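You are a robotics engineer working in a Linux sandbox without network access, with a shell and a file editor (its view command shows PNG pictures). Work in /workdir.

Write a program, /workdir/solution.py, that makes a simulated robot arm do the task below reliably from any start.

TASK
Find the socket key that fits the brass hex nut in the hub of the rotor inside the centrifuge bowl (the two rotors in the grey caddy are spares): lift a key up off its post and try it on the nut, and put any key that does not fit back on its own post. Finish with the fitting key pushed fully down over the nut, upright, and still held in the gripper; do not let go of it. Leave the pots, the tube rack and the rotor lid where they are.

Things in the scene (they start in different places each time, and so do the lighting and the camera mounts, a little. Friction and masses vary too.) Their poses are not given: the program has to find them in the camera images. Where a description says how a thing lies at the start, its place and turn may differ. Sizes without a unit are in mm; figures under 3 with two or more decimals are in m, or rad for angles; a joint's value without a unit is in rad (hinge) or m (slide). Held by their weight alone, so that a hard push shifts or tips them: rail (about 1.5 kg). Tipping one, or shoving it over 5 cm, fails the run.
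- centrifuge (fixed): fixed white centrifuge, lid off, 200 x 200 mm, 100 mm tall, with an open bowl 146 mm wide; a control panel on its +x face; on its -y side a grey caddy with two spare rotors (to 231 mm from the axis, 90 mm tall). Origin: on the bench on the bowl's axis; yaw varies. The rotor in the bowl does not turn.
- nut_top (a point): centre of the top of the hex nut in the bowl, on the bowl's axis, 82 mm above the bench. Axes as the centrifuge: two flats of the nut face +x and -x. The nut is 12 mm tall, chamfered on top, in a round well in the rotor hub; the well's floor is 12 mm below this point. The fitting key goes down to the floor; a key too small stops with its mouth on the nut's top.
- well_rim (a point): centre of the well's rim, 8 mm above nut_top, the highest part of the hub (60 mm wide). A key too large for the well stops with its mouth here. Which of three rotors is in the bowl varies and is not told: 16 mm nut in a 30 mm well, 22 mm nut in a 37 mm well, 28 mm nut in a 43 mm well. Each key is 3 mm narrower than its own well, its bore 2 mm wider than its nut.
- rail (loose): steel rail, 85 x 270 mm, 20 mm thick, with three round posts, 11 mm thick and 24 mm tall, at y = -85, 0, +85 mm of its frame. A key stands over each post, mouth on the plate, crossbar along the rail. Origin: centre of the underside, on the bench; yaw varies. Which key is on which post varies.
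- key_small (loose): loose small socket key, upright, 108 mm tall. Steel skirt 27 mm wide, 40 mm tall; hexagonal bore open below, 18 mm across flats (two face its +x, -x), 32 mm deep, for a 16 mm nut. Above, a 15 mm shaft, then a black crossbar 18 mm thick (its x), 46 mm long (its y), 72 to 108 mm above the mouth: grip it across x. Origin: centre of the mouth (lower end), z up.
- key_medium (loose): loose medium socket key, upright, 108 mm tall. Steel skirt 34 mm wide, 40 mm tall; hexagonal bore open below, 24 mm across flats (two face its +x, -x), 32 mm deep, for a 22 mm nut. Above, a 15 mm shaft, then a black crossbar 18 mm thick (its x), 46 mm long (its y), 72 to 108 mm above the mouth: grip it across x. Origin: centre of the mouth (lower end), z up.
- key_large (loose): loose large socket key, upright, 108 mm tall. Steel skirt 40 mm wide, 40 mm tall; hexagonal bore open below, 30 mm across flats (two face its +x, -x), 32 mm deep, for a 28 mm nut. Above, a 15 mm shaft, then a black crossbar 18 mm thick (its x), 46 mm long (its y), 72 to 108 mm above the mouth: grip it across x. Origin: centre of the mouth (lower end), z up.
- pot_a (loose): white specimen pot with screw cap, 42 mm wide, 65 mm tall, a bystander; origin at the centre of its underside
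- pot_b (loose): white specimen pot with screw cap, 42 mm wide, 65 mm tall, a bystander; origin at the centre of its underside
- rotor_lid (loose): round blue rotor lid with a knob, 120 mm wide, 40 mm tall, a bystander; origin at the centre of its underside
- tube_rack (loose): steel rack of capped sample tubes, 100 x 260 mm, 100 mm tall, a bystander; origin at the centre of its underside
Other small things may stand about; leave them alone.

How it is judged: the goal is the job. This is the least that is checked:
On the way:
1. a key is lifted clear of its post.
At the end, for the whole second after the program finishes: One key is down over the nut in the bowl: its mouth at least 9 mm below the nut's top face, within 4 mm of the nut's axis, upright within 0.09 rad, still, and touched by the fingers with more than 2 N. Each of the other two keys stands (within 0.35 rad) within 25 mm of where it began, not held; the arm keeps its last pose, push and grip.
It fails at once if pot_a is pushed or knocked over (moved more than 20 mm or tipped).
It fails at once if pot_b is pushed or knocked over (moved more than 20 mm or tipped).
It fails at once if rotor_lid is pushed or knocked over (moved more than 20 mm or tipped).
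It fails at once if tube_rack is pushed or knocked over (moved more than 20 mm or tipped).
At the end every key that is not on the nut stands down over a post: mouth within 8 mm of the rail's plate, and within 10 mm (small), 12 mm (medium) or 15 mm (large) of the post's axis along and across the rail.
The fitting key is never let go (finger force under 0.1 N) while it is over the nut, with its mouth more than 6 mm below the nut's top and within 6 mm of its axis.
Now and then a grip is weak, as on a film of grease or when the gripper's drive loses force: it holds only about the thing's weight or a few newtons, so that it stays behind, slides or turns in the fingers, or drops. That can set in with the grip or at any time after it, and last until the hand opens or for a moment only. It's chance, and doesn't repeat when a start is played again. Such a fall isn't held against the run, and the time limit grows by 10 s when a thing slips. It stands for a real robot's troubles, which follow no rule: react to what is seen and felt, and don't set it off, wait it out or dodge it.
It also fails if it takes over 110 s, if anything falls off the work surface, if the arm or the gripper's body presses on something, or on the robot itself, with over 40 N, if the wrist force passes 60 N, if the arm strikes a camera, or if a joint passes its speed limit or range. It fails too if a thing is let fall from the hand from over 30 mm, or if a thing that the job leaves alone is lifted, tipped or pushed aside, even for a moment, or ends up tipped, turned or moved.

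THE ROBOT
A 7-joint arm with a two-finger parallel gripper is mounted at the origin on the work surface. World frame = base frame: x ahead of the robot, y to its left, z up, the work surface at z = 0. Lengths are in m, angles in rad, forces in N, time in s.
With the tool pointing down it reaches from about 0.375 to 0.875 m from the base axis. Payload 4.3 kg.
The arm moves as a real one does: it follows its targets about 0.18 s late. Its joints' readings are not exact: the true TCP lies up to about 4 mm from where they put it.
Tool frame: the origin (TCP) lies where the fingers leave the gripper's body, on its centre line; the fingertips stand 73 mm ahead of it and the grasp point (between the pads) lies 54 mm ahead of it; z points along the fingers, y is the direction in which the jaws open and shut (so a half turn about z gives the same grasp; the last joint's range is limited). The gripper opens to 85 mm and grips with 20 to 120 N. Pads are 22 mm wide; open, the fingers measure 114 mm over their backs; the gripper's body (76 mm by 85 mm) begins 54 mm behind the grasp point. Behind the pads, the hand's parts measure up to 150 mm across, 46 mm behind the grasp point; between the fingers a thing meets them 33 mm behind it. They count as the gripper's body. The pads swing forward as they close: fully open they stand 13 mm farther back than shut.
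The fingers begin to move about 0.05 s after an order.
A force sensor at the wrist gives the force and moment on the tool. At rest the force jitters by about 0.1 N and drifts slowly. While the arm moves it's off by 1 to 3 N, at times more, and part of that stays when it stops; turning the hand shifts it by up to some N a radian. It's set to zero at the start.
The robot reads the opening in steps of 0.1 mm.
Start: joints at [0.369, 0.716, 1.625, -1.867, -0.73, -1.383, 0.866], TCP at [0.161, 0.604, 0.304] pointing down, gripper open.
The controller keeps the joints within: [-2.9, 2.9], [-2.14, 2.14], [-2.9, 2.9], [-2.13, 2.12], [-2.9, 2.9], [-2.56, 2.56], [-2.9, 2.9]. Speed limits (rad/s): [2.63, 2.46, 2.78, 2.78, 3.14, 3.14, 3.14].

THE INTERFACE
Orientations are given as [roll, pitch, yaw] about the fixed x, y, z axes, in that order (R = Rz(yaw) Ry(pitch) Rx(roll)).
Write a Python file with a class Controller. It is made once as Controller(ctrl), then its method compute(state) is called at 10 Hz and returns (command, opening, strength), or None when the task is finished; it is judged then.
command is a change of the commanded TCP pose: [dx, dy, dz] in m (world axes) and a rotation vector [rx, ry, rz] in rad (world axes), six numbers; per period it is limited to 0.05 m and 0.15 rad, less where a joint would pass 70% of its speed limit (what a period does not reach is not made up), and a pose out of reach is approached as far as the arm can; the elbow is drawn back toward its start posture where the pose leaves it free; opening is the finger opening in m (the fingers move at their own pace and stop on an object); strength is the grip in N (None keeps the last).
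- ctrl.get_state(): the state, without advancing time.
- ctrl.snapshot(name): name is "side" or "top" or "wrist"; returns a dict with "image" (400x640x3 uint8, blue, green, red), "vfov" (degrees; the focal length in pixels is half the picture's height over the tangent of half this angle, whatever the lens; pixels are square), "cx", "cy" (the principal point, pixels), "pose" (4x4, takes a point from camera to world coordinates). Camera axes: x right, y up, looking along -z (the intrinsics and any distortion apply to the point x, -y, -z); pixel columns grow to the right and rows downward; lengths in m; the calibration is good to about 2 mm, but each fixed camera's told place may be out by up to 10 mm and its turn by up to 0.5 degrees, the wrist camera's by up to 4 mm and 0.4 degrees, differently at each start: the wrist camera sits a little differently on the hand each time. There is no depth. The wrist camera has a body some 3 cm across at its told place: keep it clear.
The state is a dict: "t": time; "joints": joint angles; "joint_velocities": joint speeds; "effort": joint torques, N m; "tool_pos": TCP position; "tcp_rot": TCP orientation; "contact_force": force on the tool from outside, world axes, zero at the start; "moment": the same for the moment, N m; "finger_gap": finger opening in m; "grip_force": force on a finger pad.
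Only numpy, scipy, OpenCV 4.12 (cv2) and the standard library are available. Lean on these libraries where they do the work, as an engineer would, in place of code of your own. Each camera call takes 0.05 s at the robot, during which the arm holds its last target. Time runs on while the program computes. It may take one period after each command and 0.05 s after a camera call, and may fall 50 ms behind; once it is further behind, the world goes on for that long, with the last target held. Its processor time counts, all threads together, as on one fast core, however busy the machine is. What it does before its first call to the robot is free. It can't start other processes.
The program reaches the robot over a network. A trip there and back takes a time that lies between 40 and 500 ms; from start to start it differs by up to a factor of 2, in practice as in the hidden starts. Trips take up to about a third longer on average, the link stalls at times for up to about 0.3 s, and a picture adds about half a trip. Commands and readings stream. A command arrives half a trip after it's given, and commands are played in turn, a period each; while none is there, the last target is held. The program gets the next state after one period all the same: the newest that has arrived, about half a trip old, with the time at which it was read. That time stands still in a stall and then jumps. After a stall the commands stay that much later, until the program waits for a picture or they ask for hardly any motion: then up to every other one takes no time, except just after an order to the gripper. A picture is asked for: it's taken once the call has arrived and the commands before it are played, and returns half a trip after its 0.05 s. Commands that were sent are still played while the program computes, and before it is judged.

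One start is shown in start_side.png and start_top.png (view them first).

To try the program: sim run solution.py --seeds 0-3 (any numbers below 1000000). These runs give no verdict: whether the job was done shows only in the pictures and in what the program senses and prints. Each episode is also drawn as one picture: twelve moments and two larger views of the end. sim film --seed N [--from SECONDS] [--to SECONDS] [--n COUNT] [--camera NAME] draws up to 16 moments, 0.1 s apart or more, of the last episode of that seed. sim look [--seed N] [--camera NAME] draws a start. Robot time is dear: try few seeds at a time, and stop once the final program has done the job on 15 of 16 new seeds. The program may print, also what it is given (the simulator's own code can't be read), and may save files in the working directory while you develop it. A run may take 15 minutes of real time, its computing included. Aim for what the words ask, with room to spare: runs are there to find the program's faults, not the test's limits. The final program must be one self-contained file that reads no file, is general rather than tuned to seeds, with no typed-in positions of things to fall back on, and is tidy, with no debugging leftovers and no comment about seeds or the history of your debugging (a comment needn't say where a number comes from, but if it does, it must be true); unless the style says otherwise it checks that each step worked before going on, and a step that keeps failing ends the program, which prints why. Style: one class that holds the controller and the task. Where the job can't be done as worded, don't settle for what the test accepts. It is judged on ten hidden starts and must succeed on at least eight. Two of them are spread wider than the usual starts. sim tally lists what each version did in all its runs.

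View /workdir/start_side.png

View /workdir/start_top.png

```bash
cd /workdir; ls -la; sim --help; sim run --help; sim look --help; sim film --help; nproc; python3 -V
```

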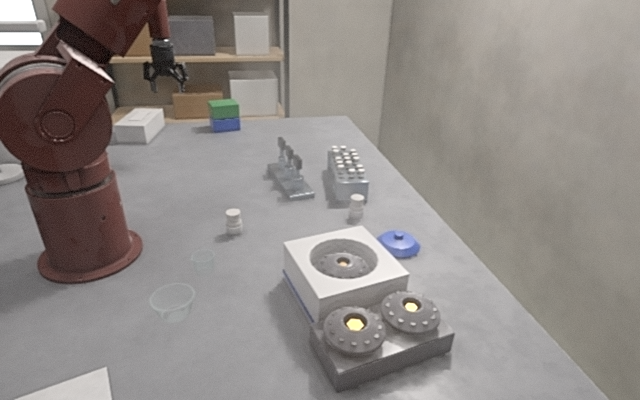

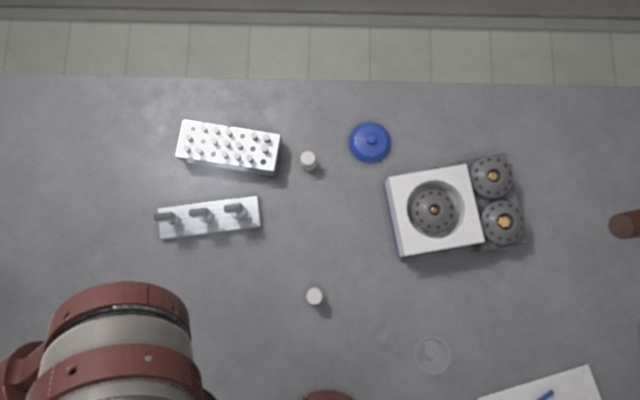

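```text
total 628
drwxr-xr-x  3 agent agent   4096 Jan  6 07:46 .
drwxr-xr-x 23 root  root    4096 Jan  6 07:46 ..
drwxr-xr-x  2 agent agent   4096 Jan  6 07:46 pics
-rw-r--r--  1 agent agent 338893 Jan  1  1970 start_side.png
-rw-r--r--  1 agent agent 289233 Jan  1  1970 start_top.png
usage: sim [-h] {run,look,film,tally} ...

positional arguments:
  {run,look,film,tally}

options:
  -h, --help            show this help message and exit
usage: sim run [-h] [--seeds SEEDS] [--film] program

positional arguments:
  program

options:
  -h, --help     show this help message and exit
  --seeds SEEDS
  --film
usage: sim look [-h] [--seed SEED] [--camera CAMERA]

options:
  -h, --help       show this help message and exit
  --seed SEED
  --camera CAMERA
usage: sim film [-h] [--seed SEED] [--from START] [--to STOP] [--n N]
                [--camera CAMERA]

options:
  -h, --help       show this help message and exit
  --seed SEED
  --from START
  --to STOP
  --n N
  --camera CAMERA
4
Python 3.13.15
```

```bash
cd /workdir; for s in 0 1 2 3 4 5; do sim look --seed $s --camera top; done; sim look --seed 0 --camera wrist; sim look --seed 1; ls pics; sim tally; python3 -c "import matplotlib"
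```

```text
picture: /workdir/pics/look_1.png
picture: /workdir/pics/look_2.png
picture: /workdir/pics/look_3.png
picture: /workdir/pics/look_4.png
picture: /workdir/pics/look_5.png
picture: /workdir/pics/look_6.png
picture: /workdir/pics/look_7.png
picture: /workdir/pics/look_8.png
look_1.png
look_2.png
look_3.png
look_4.png
look_5.png
look_6.png
look_7.png
look_8.png
no runs yet
Traceback (most recent call last):
  File "<string>", line 1, in <module>
    import matplotlib
ModuleNotFoundError: No module named 'matplotlib'
```

```bash
cd /workdir; python3 -c "
import cv2,numpy as np
im=[cv2.imread(f'pics/look_{i}.png') for i in range(1,9)]
print([i.shape for i in im])
cv2.imwrite('m.png',np.vstack([np.hstack(im[i:i+2]) for i in (0,2,4,6)]))"
```

View /workdir/m.png

```text
[(400, 640, 3), (400, 640, 3), (400, 640, 3), (400, 640, 3), (400, 640, 3), (400, 640, 3), (400, 640, 3), (400, 640, 3)]
```

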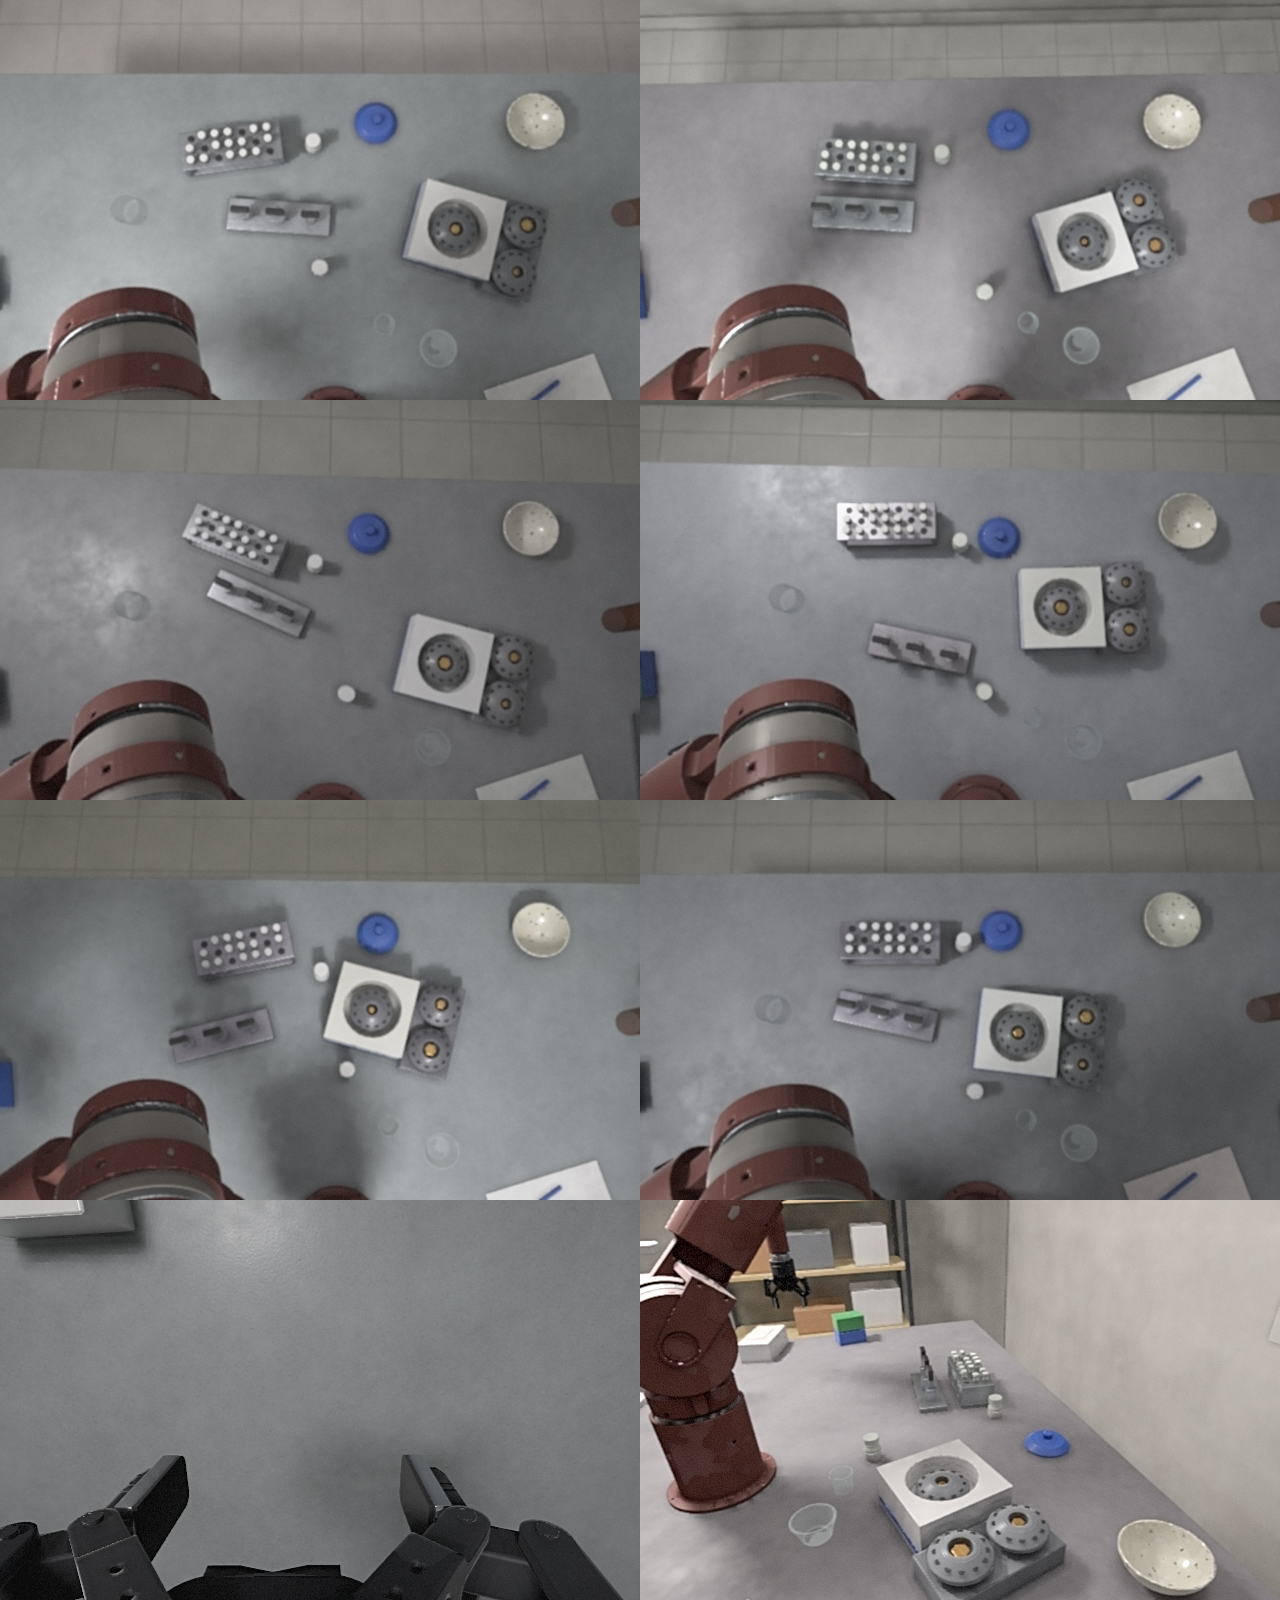

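```bash
cd /workdir; mkdir -p d; cat > probe0.py <<'E'
import numpy as np, pickle, time, os
class Controller:
    def __init__(s,c):
        s.c=c
    def compute(s,st):
        np.set_printoptions(precision=4,suppress=True)
        print(st)
        o={'st':st}
        for n in ('top','side','wrist'):
            o[n]=s.c.snapshot(n)
            print(n,{k:v for k,v in o[n].items() if k!='image'}, s.c.get_state()['t'])
        pickle.dump(o,open('/workdir/d/s0_%d.pk'%time.time_ns(),'wb'))
        return None
E
sim run probe0.py --seeds 0-1; ls d
```

```text
seed 0: ran (2.33 s)
  peaks (forces smoothed over 0.04 s; joint_speed as a share of its limit): {'wrist_N': 0.07, 'joint_speed': 0.0}
  printed:
    {'t': 0.0, 'joints': array([ 0.3686,  0.7162,  1.6244, -1.8671, -0.7299, -1.3834,  0.8659]), 'joint_velocities': array([-0.0008, -0.0004, -0.0006,  0.0001,  0.0005,  0.0015,  0.0001]), 'effort': array([  -0.0075, -115.0827,   26.476 ,   29.3175,   -1.6862,    0.001 ,
              0.0072]), 'tool_pos': array([0.1612, 0.6037, 0.3035]), 'tcp_rot': array([-3.1413,  0.0007,  1.31  ]), 'contact_force': array([0., 0., 0.]), 'moment': array([-0.0026, -0.0017, -0.004 ]), 'grip_force': 0.0, 'finger_gap': 0.085392}
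    top {'vfov': 47.56932139325693, 'cx': 322.31512569692234, 'cy': 194.25723067075361, 'pose': array([[-0.0102,  0.9868, -0.1614,  0.4152],
           [-0.9999, -0.0098,  0.0031,  0.0305],
           [ 0.0015,  0.1614,  0.9869,  1.2088],
           [ 0.    ,  0.    ,  0.    ,  1.    ]])} 0.25
    side {'vfov': 50.6570115587276, 'cx': 317.9972274496638, 'cy': 204.42730813060976, 'pose': array([[ 0.9656,  0.1141, -0.2336,  0.3323],
           [-0.2599,  0.4418, -0.8586, -0.9512],
           [ 0.0052,  0.8898,  0.4563,  0.5994],
           [ 0.    ,  0.    ,  0.    ,  1.    ]])} 0.6
    wrist {'vfov': 58.650183227305796, 'cx': 323.73714848839086, 'cy': 190.5259973196088, 'pose': array([[ 0.966 ,  0.2488,  0.0702,  0.1913],
           [-0.2586,  0.9288,  0.2653,  0.6688],
           [ 0.0008, -0.2745,  0.9616,  0.3731],
           [ 0.    ,  0.    ,  0.    ,  1.    ]])} 0.9417
seed 1: ran (2.99 s)
  peaks (forces smoothed over 0.04 s; joint_speed as a share of its limit): {'wrist_N': 0.07, 'joint_speed': 0.0}
  printed:
    {'t': 0.0, 'joints': array([ 0.3686,  0.7162,  1.6243, -1.8671, -0.7299, -1.3833,  0.8659]), 'joint_velocities': array([-0.0007, -0.0001,  0.001 ,  0.0008,  0.0006,  0.0008,  0.0004]), 'effort': array([  -0.0064, -115.0749,   26.4798,   29.3268,   -1.6792,    0.004 ,
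              0.0071]), 'tool_pos': array([0.1612, 0.6037, 0.3035]), 'tcp_rot': array([-3.1413,  0.0007,  1.31  ]), 'contact_force': array([0., 0., 0.]), 'moment': array([ 0.0039, -0.009 ,  0.0027]), 'grip_force': 0.0, 'finger_gap': 0.085392}
    top {'vfov': 47.56932139325693, 'cx': 322.31512569692234, 'cy': 194.25723067075361, 'pose': array([[-0.0198,  0.9852, -0.1702,  0.3927],
           [-0.9998, -0.0206, -0.0034,  0.0426],
           [-0.0068,  0.1701,  0.9854,  1.2267],
           [ 0.    ,  0.    ,  0.    ,  1.    ]])} 0.3667
    side {'vfov': 50.6570115587276, 'cx': 317.9972274496638, 'cy': 204.42730813060976, 'pose': array([[ 0.9606,  0.152 , -0.2327,  0.3319],
           [-0.2767,  0.4458, -0.8513, -0.9373],
           [-0.0257,  0.8822,  0.4703,  0.6143],
           [ 0.    ,  0.    ,  0.    ,  1.    ]])} 0.975
    wrist {'vfov': 58.650183227305796, 'cx': 323.73714848839086, 'cy': 190.5259973196088, 'pose': array([[ 0.966 ,  0.2488,  0.0702,  0.1913],
           [-0.2586,  0.9288,  0.2653,  0.6688],
           [ 0.0008, -0.2745,  0.9616,  0.3731],
           [ 0.    ,  0.    ,  0.    ,  1.    ]])} 1.5167
2 run
s0_1799221706939211957.pk
s0_1799221707658270434.pk
```

```bash
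cd /workdir; for s in 6 7 8 9 10 11 12 13 14 15 16 17; do sim look --seed $s --camera top; done >/dev/null; python3 -c "
import cv2,numpy as np
im=[cv2.imread(f'pics/look_{i}.png') for i in range(9,21)]
cv2.imwrite('m.png',np.vstack([np.hstack(im[i:i+3]) for i in (0,3,6,9)]))"
```

View /workdir/m.png

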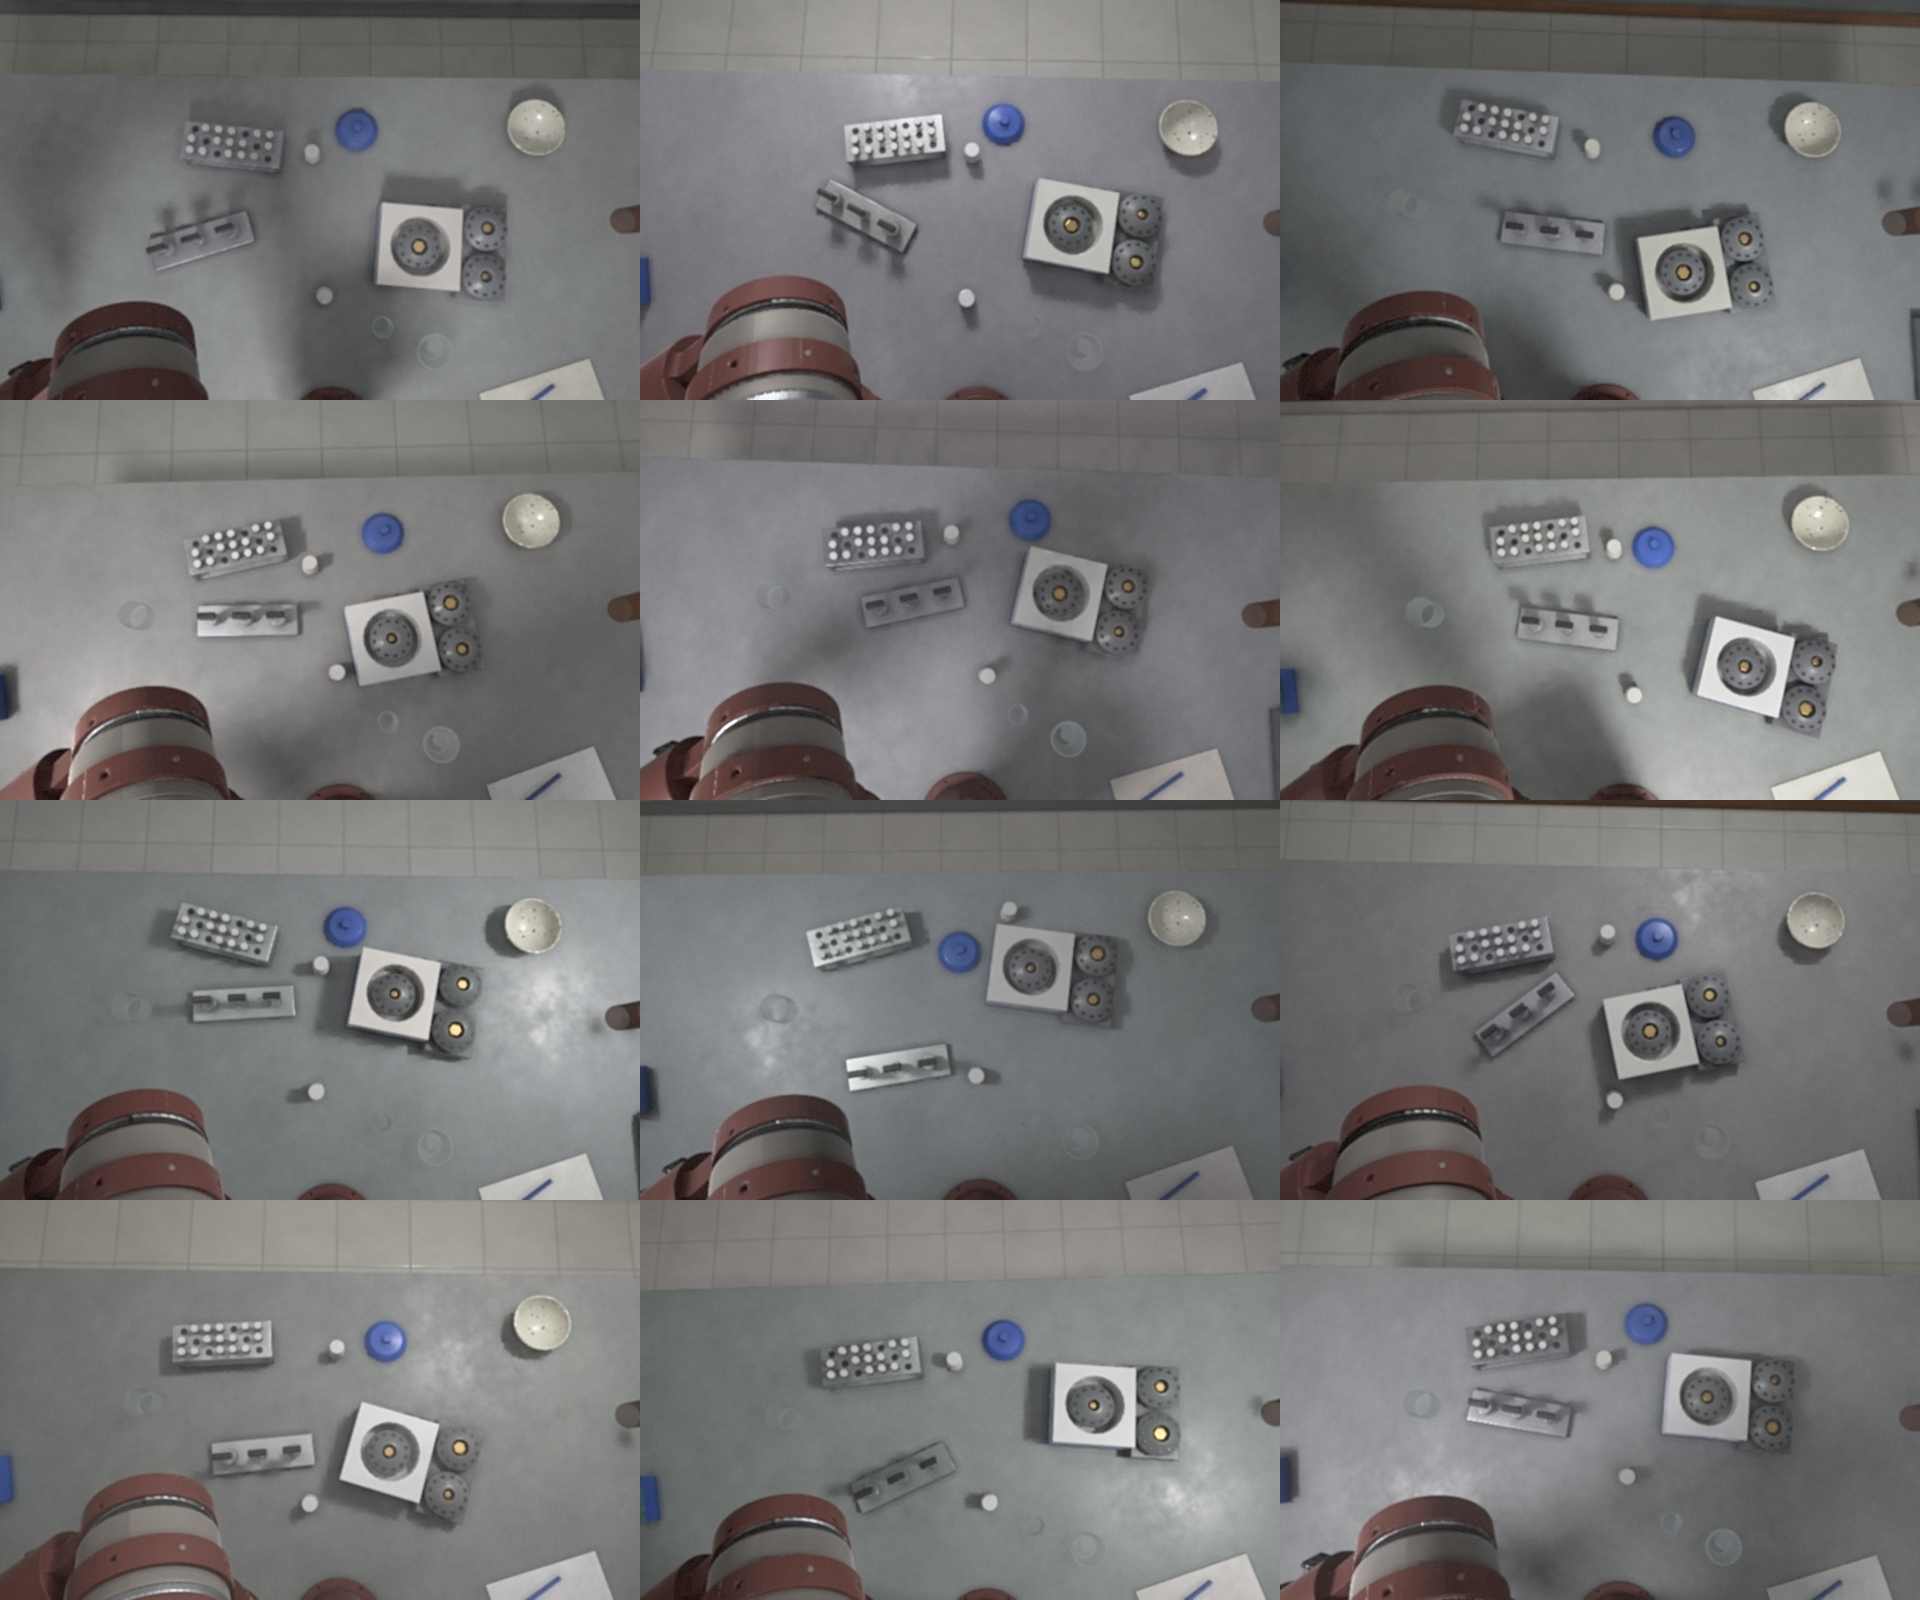

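```bash
cd /workdir; cat > co.py <<'E'
import numpy as np, cv2
def project(v, pts):
    f=v['image'].shape[0]/2/np.tan(np.radians(v['vfov'])/2)
    c=(np.asarray(pts)-v['pose'][:3,3])@v['pose'][:3,:3]
    return np.stack([v['cx']+f*c[...,0]/-c[...,2], v['cy']-f*c[...,1]/-c[...,2]],-1)
def plan(v,img,z,x0,y0,nx,ny,res):
    X,Y=np.meshgrid(x0+res*np.arange(nx),y0+res*np.arange(ny))
    uv=project(v,np.stack([X,Y,np.full_like(X,z)],-1)).astype(np.float32)
    return cv2.remap(img,uv,None,cv2.INTER_LINEAR,borderMode=cv2.BORDER_REPLICATE)
def grid(half,res,yaw):
    a=np.arange(-round(half/res),round(half/res)+1)*res
    X,Y=np.meshgrid(a,a); c,s=np.cos(yaw),np.sin(yaw)
    return c*X+s*Y,-s*X+c*Y
def coarse(v):
    g=np.log(cv2.cvtColor(v['image'],cv2.COLOR_BGR2GRAY).astype(np.float32)+10)
    res=.004; P=plan(v,g,.1,.15,-.7,210,350,res)
    best=(-9,)
    for yaw in np.radians(np.arange(-45,45,3)):
        x,y=grid(.16,res,yaw); m=np.maximum(abs(x),abs(y)); r=np.hypot(x,y)
        a=(m<.098)&(r>.075); b=((m>.104)&(m<.12)); c=r<.06
        k=(a/a.sum()-.5*b/b.sum()-.5*c/c.sum()).astype(np.float32)
        S=cv2.filter2D(P,-1,k); _,s,_,l=cv2.minMaxLoc(S)
        if s>best[0]: best=(s,.15+l[0]*res,-.7+l[1]*res,yaw)
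    cen=best
    res=.003; P=plan(v,g,.1,.15,-.7,280,467,res)
    best=(-9,)
    for yaw in np.radians(np.arange(-90,90,3)):
        x,y=grid(.04,res,yaw)
        a=(abs(x)<.007)&(abs(y)<.021)
        S=[]
        for sg in (1,-1):
            b=(sg*x>.012)&(sg*x<.024)&(abs(y)<.021)
            S.append(cv2.filter2D(P,-1,(b/b.sum()-a/a.sum()).astype(np.float32)))
        b=(abs(x)<.007)&(abs(y)>.028)&(abs(y)<.038)
        S.append(cv2.filter2D(P,-1,(b/b.sum()-a/a.sum()).astype(np.float32)))
        S=np.min(S,0)
        D=cv2.dilate(S,np.ones((3,3)))
        d=.085/res*np.array([-np.sin(yaw),np.cos(yaw)])
        T=[S]+[cv2.warpAffine(D,np.array([[1,0,sg*d[0]],[0,1,sg*d[1]]]),D.shape[::-1]) for sg in (1,-1)]
        T=np.min(T,0)+np.mean(T,0)
        _,s,_,l=cv2.minMaxLoc(T)
        if s>best[0]: best=(s,.15+l[0]*res,-.7+l[1]*res,yaw)
    return cen,best
if __name__=='__main__':
    import pickle,glob,time
    v=pickle.load(open(sorted(glob.glob('d/s0*'))[0],'rb'))['top']; out=[]
    for i in list(range(1,7))+list(range(9,21)):
        v['image']=cv2.imread(f'pics/look_{i}.png'); t=time.process_time()
        c,r=coarse(v); print(np.round(c,3),np.round(r,3),time.process_time()-t)
        im=v['image'].copy()
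        for p in [[c[1],c[2],.1]]+[[r[1]-k*np.sin(r[3]),r[2]+k*np.cos(r[3]),.1] for k in(-.085,0,.085)]:
            cv2.circle(im,tuple(project(v,p).round().astype(int).tolist()),3,(0,0,255),-1)
        out.append(im[100:330,120:560])
    cv2.imwrite('m.png',np.vstack([np.hstack(out[i:i+3]) for i in range(0,18,3)]))
E
python3 co.py
```

View /workdir/m.png

```text
[ 0.609  0.51  -0.3   -0.314] [ 0.794  0.555  0.143 -0.105] 1.705859169
[ 0.663  0.478 -0.268  0.262] [ 0.753  0.567  0.293 -0.105] 1.61724865
[ 0.638  0.43  -0.264 -0.262] [0.94  0.285 0.575 0.419] 1.6677822589999995
[ 0.621  0.562 -0.216  0.   ] [ 0.926  0.468  0.143 -0.209] 1.61944833
[ 0.675  0.558 -0.096 -0.262] [0.814 0.507 0.299 0.209] 1.6802560589999995
[ 0.649  0.502 -0.108 -0.105] [ 0.561  0.558  0.23  -0.209] 1.6150021100000007
[ 0.573  0.466 -0.208 -0.105] [0.77  0.495 0.347 0.262] 1.657959259
[ 0.669  0.518 -0.24  -0.209] [ 0.795  0.558  0.284 -0.471] 1.646173130000001
[ 0.657  0.402 -0.168  0.157] [ 1.011  0.51   0.158 -0.105] 1.6640886999999989
[ 0.562  0.486 -0.14   0.157] [0.703 0.546 0.224 0.052] 1.6383690989999984
[ 0.574  0.598 -0.216 -0.262] [0.709 0.591 0.161 0.209] 1.631110679999999
[ 0.701  0.418 -0.316 -0.262] [ 0.959  0.525  0.122 -0.105] 1.5996482289999996
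[ 0.781  0.598 -0.152 -0.209] [0.685 0.588 0.239 0.052] 1.6073732900000017
[ 0.52   0.666 -0.144 -0.157] [0.672 0.42  0.191 0.105] 1.625403059
[ 0.707  0.506 -0.088  0.157] [0.598 0.558 0.236 0.628] 1.6677145899999992
[ 0.652  0.458 -0.136 -0.314] [0.698 0.453 0.188 0.105] 1.6494858000000008
[ 0.675  0.57  -0.3   -0.105] [0.888 0.396 0.191 0.419] 1.6243464079999974
[ 0.591  0.59  -0.232 -0.105] [ 0.361  0.561  0.248 -0.157] 1.6275435199999997
```

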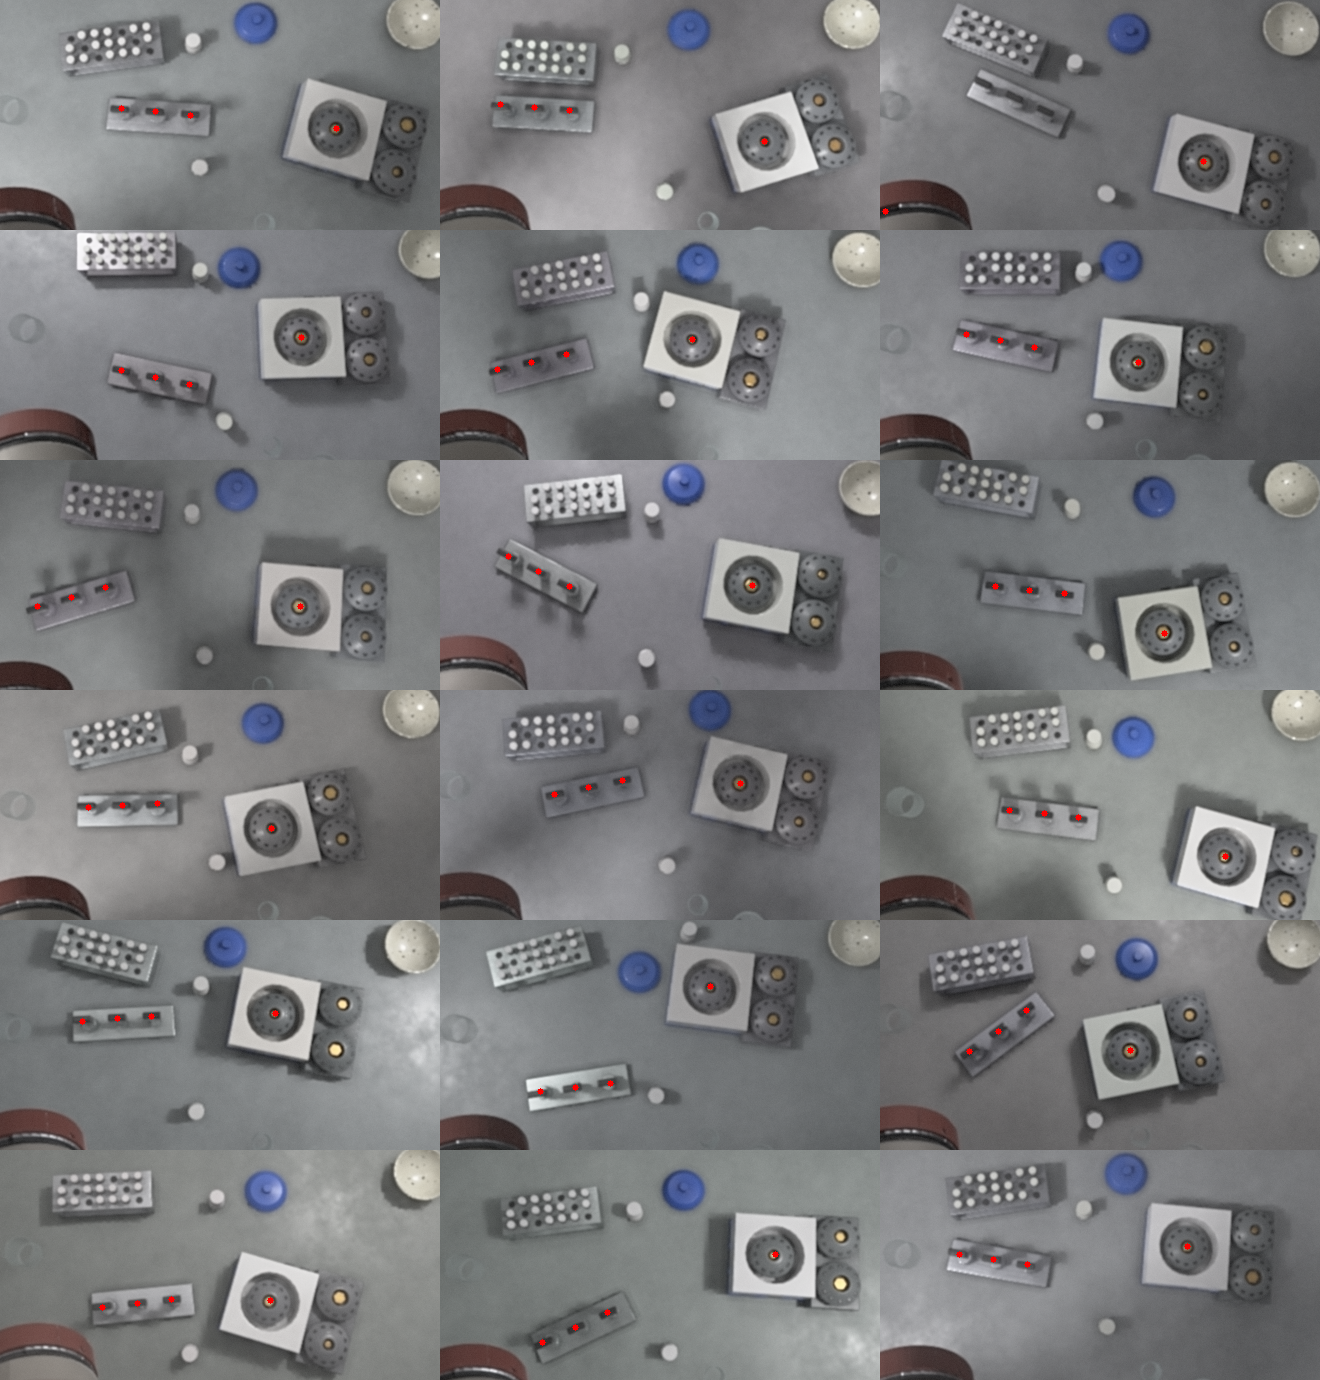

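```bash
cd /workdir; python3 - <<'E'
s=open('co.py').read()
s=s.replace("    best=(-9,)\n    for yaw in np.radians(np.arange(-90","    sat=plan(v,cv2.cvtColor(v['image'],cv2.COLOR_BGR2HSV)[...,1],.1,.15,-.7,280,467,res); bad=cv2.blur((sat>80).astype(np.float32),(31,31))>.15\n    best=(-9,)\n    for yaw in np.radians(np.arange(-90")
s=s.replace("S=np.min(S,0)\n","S=np.min(S,0); S[bad]=0\n")
open('co.py','w').write(s)
h=s[:s.index("if __name__")]
open('probe1.py','w').write(h+'''
import pickle,time
from scipy.spatial.transform import Rotation as Rot
def down(y): return Rot.from_euler('xyz',[np.pi,0,y])
class Controller:
    def __init__(s,c):
        s.c=c; s.g=s.task(); s.op=.045; s.f=60; s.log=[]; s.v={}
    def compute(s,st):
        s.st=st
        if not s.log: s.p=st['tool_pos'].copy(); s.R=Rot.from_euler('xyz',st['tcp_rot'])
        s.log.append((st,s.p.copy()))
        d=next(s.g,None)
        if d is None:
            pickle.dump((s.v,s.log),open('/workdir/d/p1_%d.pk'%time.time_ns(),'wb')); return None
        return d,s.op,s.f
    def move(s,p,yaw,v=.25):
        p=np.array(p); dp=p-s.p; dr=(down(yaw)*s.R.inv()).as_rotvec()
        n=int(max(np.linalg.norm(dp)/v,np.linalg.norm(dr)/.8)*15)+3
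        u=np.diff((1-np.cos(np.linspace(0,np.pi,n+1)))/2)
        for k in u:
            s.p=s.p+dp*k
            yield np.r_[dp*k,dr*k]
        s.R=down(yaw)
    def wait(s,n):
        for i in range(n): yield np.zeros(6)
    def snap(s,name):
        yield from s.wait(7)
        s.v[name]=s.c.snapshot('wrist'); st=s.c.get_state(); s.v[name]['st']=st
        print(name,round(st['t'],1),np.round((st['tool_pos']-s.p)*1e3,2),np.round((Rot.from_euler('xyz',st['tcp_rot'])*s.R.inv()).as_rotvec(),4),st['joints'].round(2),st['contact_force'].round(1),st['grip_force'],st['finger_gap'])
    def task(s):
        s.v['top']=s.c.snapshot('top'); c,r=coarse(s.v['top']); s.v['co']=(c,r); print(c,r)
        y=r[3]+np.pi/2; ex=np.array([np.cos(y),np.sin(y),0]); ey=np.array([np.sin(y),-np.cos(y),0]); ez=np.array([0,0,1.])
        K=np.array([r[1],r[2],0]); N=np.array([c[1],c[2],0])
        for i,k in enumerate((.085,0,-.085)):
            yield from s.move(K+ex*(k-.05)+ez*.225,y); yield from s.snap('k%d'%i)
        yield from s.move(K+ez*.225,y); yield from s.snap('kpre')
        yield from s.move(K+ez*.225-.07*ex+.08*ey,y+np.pi/2*0); yield from s.snap('kside')
        yield from s.move(K+ez*.225-.0*ex,y-np.pi/2); yield from s.snap('kturn')
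        yield from s.move(N+ez*.26-.07*ex,y); yield from s.snap('n0')
        yield from s.move(N+ez*.2-.07*ex,y); yield from s.snap('n1')
        yield from s.move(N+ez*.2,y); yield from s.snap('n2')
        yield from s.move(N+ez*.245,y); yield from s.snap('n3')
''')
E
python3 co.py | sed -n 3p; sim run probe1.py --seeds 0-2
```

```text
[ 0.638  0.43  -0.264 -0.262] [ 0.559  0.594  0.194 -0.419] 1.68028494
seed 0: ran (29.87 s, 1.48 s of it while the program computed)
  peaks (forces smoothed over 0.04 s; joint_speed as a share of its limit): {'wrist_N': 0.92, 'joint_speed': 0.4}
  printed:
    (0.6091030240058899, 0.51, -0.29999999999999993, np.float64(-0.3141592653589793)) (0.7956498861312866, 0.555, 0.14300000000000002, np.float64(-0.10471975511965978))
    k0 6.6 [-0.11  0.22  0.29] [ 0.0007 -0.0001  0.0002] [-0.43  0.56  1.16 -2.   -0.62 -0.99 -0.43] [-1.1  0.4 -0.1] 0.0 0.045072
    k1 8.5 [-0.06  0.47  0.45] [ 0.0006 -0.0004  0.0006] [-0.58  0.5   1.15 -2.07 -0.57 -0.93 -0.58] [-1.3  0.2  0.2] 0.0 0.045072
    k2 10.4 [-0.09  0.58  0.21] [ 0.0009 -0.      0.0007] [-0.7   0.45  1.09 -2.1  -0.52 -0.89 -0.77] [-1.2  0.2  0.2] 0.0 0.045072
    kpre 12.5 [0.16 0.33 0.69] [ 0.0008 -0.001   0.0001] [-0.45  0.52  1.1  -2.02 -0.57 -0.95 -0.52] [-1.1  0.5  0.2] 0.0 0.045072
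    kside 14.5 [0.12 0.39 0.41] [ 0.0012 -0.0005  0.0008] [-0.62  0.66  1.2  -1.88 -0.69 -1.1  -0.62] [-1.   0.4  0.2] 0.0 0.045072
    kturn 18.8 [-0.08  0.23  0.23] [-0.0002 -0.0004  0.0002] [-0.34  0.49  0.93 -1.98 -0.5  -0.92  0.96] [ 5.7 -7.1  0.1] 0.0 0.045072
    n0 23.3 [ 0.67 -0.22  0.92] [ 0.0006 -0.002  -0.0003] [-1.45  0.64  1.34 -1.88 -0.68 -1.18 -1.33] [-1.1  0.4  0.3] 0.0 0.045072
    n1 25.1 [0.62 0.47 0.49] [ 0.0006 -0.002   0.0006] [-1.43  0.74  1.31 -1.94 -0.8  -1.12 -1.25] [-1.4 -0.1  0. ] 0.0 0.045072
    n2 26.9 [-0.18  0.17  0.23] [ 0.0007 -0.     -0.    ] [-1.36  0.68  1.33 -2.04 -0.78 -1.06 -1.12] [-1.3  0.1 -0. ] 0.0 0.045072
    n3 28.4 [-0.4   0.07  0.08] [ 0.0007  0.0002 -0.0002] [-1.4   0.61  1.4  -2.01 -0.68 -1.12 -1.17] [-1.4  0.3  0.3] 0.0 0.045072
seed 1: ran (32.03 s, 1.46 s of it while the program computed)
  peaks (forces smoothed over 0.04 s; joint_speed as a share of its limit): {'wrist_N': 1.01, 'joint_speed': 0.51}
  printed:
    (0.6658177971839905, 0.46199999999999997, -0.25199999999999995, np.float64(0.2617993877991494)) (0.7682941555976868, 0.561, 0.31700000000000017, np.float64(-0.10471975511965978))
    k0 6.2 [ 0.57 -0.71  0.47] [-0.     -0.001  -0.0012] [-0.29  0.9   1.53 -1.83 -0.92 -1.38 -0.01] [0.4 0.9 0.4] 0.0 0.045072
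    k1 8.3 [-0.18  0.99  1.  ] [ 0.002  -0.0011  0.0014] [-0.47  0.83  1.57 -1.98 -0.87 -1.3  -0.06] [0.3 0.7 0.2] 0.0 0.045072
    k2 10.4 [-0.19  0.93  0.49] [ 0.0008 -0.0005  0.0013] [-0.66  0.76  1.62 -2.1  -0.82 -1.22 -0.14] [0.6 0.6 0.2] 0.0 0.045072
    kpre 12.8 [-0.09  0.05  0.18] [ 0.0003 -0.     -0.0002] [-0.35  0.85  1.51 -1.89 -0.88 -1.32 -0.04] [0.6 0.7 0.2] 0.0 0.045072
    kside 15.0 [ 0.62 -1.75  0.42] [-0.0033 -0.0015 -0.0006] [-0.45  0.89  1.48 -1.78 -0.91 -1.37 -0.24] [0.6 0.3 0.2] 0.0 0.045072
    kturn 19.5 [-0.08  0.33  0.32] [ 0.0002 -0.0004  0.0003] [-0.27  0.75  1.34 -1.86 -0.79 -1.2   1.44] [-6.1  0.1  0. ] 0.0 0.045072
    n0 24.9 [-0.06  0.24  0.31] [ 0.0008 -0.0003  0.0002] [-1.21  0.41  0.92 -1.98 -0.4  -0.95 -1.56] [0.6 0.8 0.1] 0.0 0.045072
    n1 26.8 [-0.02  0.21  0.47] [ 0.0006 -0.0004 -0.    ] [-1.16  0.5   0.86 -2.03 -0.51 -0.83 -1.47] [0.5 0.4 0.2] 0.0 0.045072
    n2 28.8 [-0.12 -0.02  0.34] [ 0.0007 -0.0003 -0.0005] [-1.01  0.45  0.8  -2.1  -0.46 -0.77 -1.39] [0.6 0.2 0. ] 0.0 0.045072
    n3 30.6 [-0.36  0.34  0.09] [0.0011 0.0003 0.0002] [-1.05  0.37  0.85 -2.06 -0.36 -0.87 -1.46] [0.8 0.6 0.1] 0.0 0.045072
seed 2: ran (31.29 s, 1.48 s of it while the program computed)
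  peaks (forces smoothed over 0.04 s; joint_speed as a share of its limit): {'wrist_N': 1.0, 'joint_speed': 0.49}
  printed:
    (0.6322523355484009, 0.43400000000000005, -0.27999999999999997, np.float64(-0.2617993877991494)) (0.5754692554473877, 0.591, 0.20000000000000007, np.float64(-0.4188790204786391))
    k0 6.7 [ 0.83 -1.71  0.42] [-0.001  -0.0015 -0.002 ] [-0.5   0.87  1.53 -1.88 -0.9  -1.34  0.13] [-0.1 -0.1 -0.1] 0.0 0.045072
    k1 8.7 [-0.19  0.74  0.22] [ 0.0007 -0.0002  0.0009] [-0.69  0.79  1.6  -2.06 -0.84 -1.25  0.1 ] [ 0.3 -0.4 -0.3] 0.0 0.045072
    k2 10.8 [-1.43  0.31 -0.89] [0.0007 0.0026 0.0017] [-0.64  0.47  1.19 -2.13 -0.56 -0.91 -0.28] [-0.  -0.4  0. ] 0.0 0.045072
    kpre 13.1 [0.53 0.38 0.69] [ 0.0015 -0.0011 -0.0004] [-0.42  0.66  1.23 -1.9  -0.7  -1.1  -0.06] [-0.  -0.   0.1] 0.0 0.045072
    kside 15.2 [0.13 0.31 0.37] [ 0.0011 -0.0005  0.0004] [-0.62  0.74  1.33 -1.86 -0.78 -1.19 -0.18] [-0.4  0.   0. ] 0.0 0.045072
    kturn 19.6 [-0.    0.4   0.41] [ 0.0001 -0.0005  0.0005] [-0.42  0.66  1.23 -1.9  -0.7  -1.1   1.51] [-2.4 -0.6 -0. ] 0.0 0.045072
    n0 24.6 [-0.12  0.14  0.24] [ 0.0007 -0.0004 -0.0002] [-1.25  0.36  0.85 -2.02 -0.34 -0.9  -1.38] [ 0.  -0.3  0.3] 0.0 0.045072
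    n1 26.3 [ 0.27 -0.24  1.01] [-0.0006 -0.0014 -0.0004] [-1.19  0.45  0.77 -2.08 -0.45 -0.78 -1.3 ] [-0.2 -0.6  0.2] 0.0 0.045072
    n2 28.2 [ 0.02 -0.23  0.55] [ 0.0002 -0.0009 -0.0007] [-1.03  0.43  0.72 -2.1  -0.41 -0.75 -1.2 ] [-0.1 -0.4  0.1] 0.0 0.045072
    n3 29.8 [-0.36  0.29  0.06] [0.0009 0.0002 0.0001] [-1.06  0.35  0.76 -2.06 -0.32 -0.85 -1.27] [-0.3 -0.3  0. ] 0.0 0.045072
seed 0 drawn, picture: /workdir/pics/film_5_0.png
seed 1 drawn, picture: /workdir/pics/film_5_1.png
seed 2 drawn, picture: /workdir/pics/film_5_2.png
3 run
```

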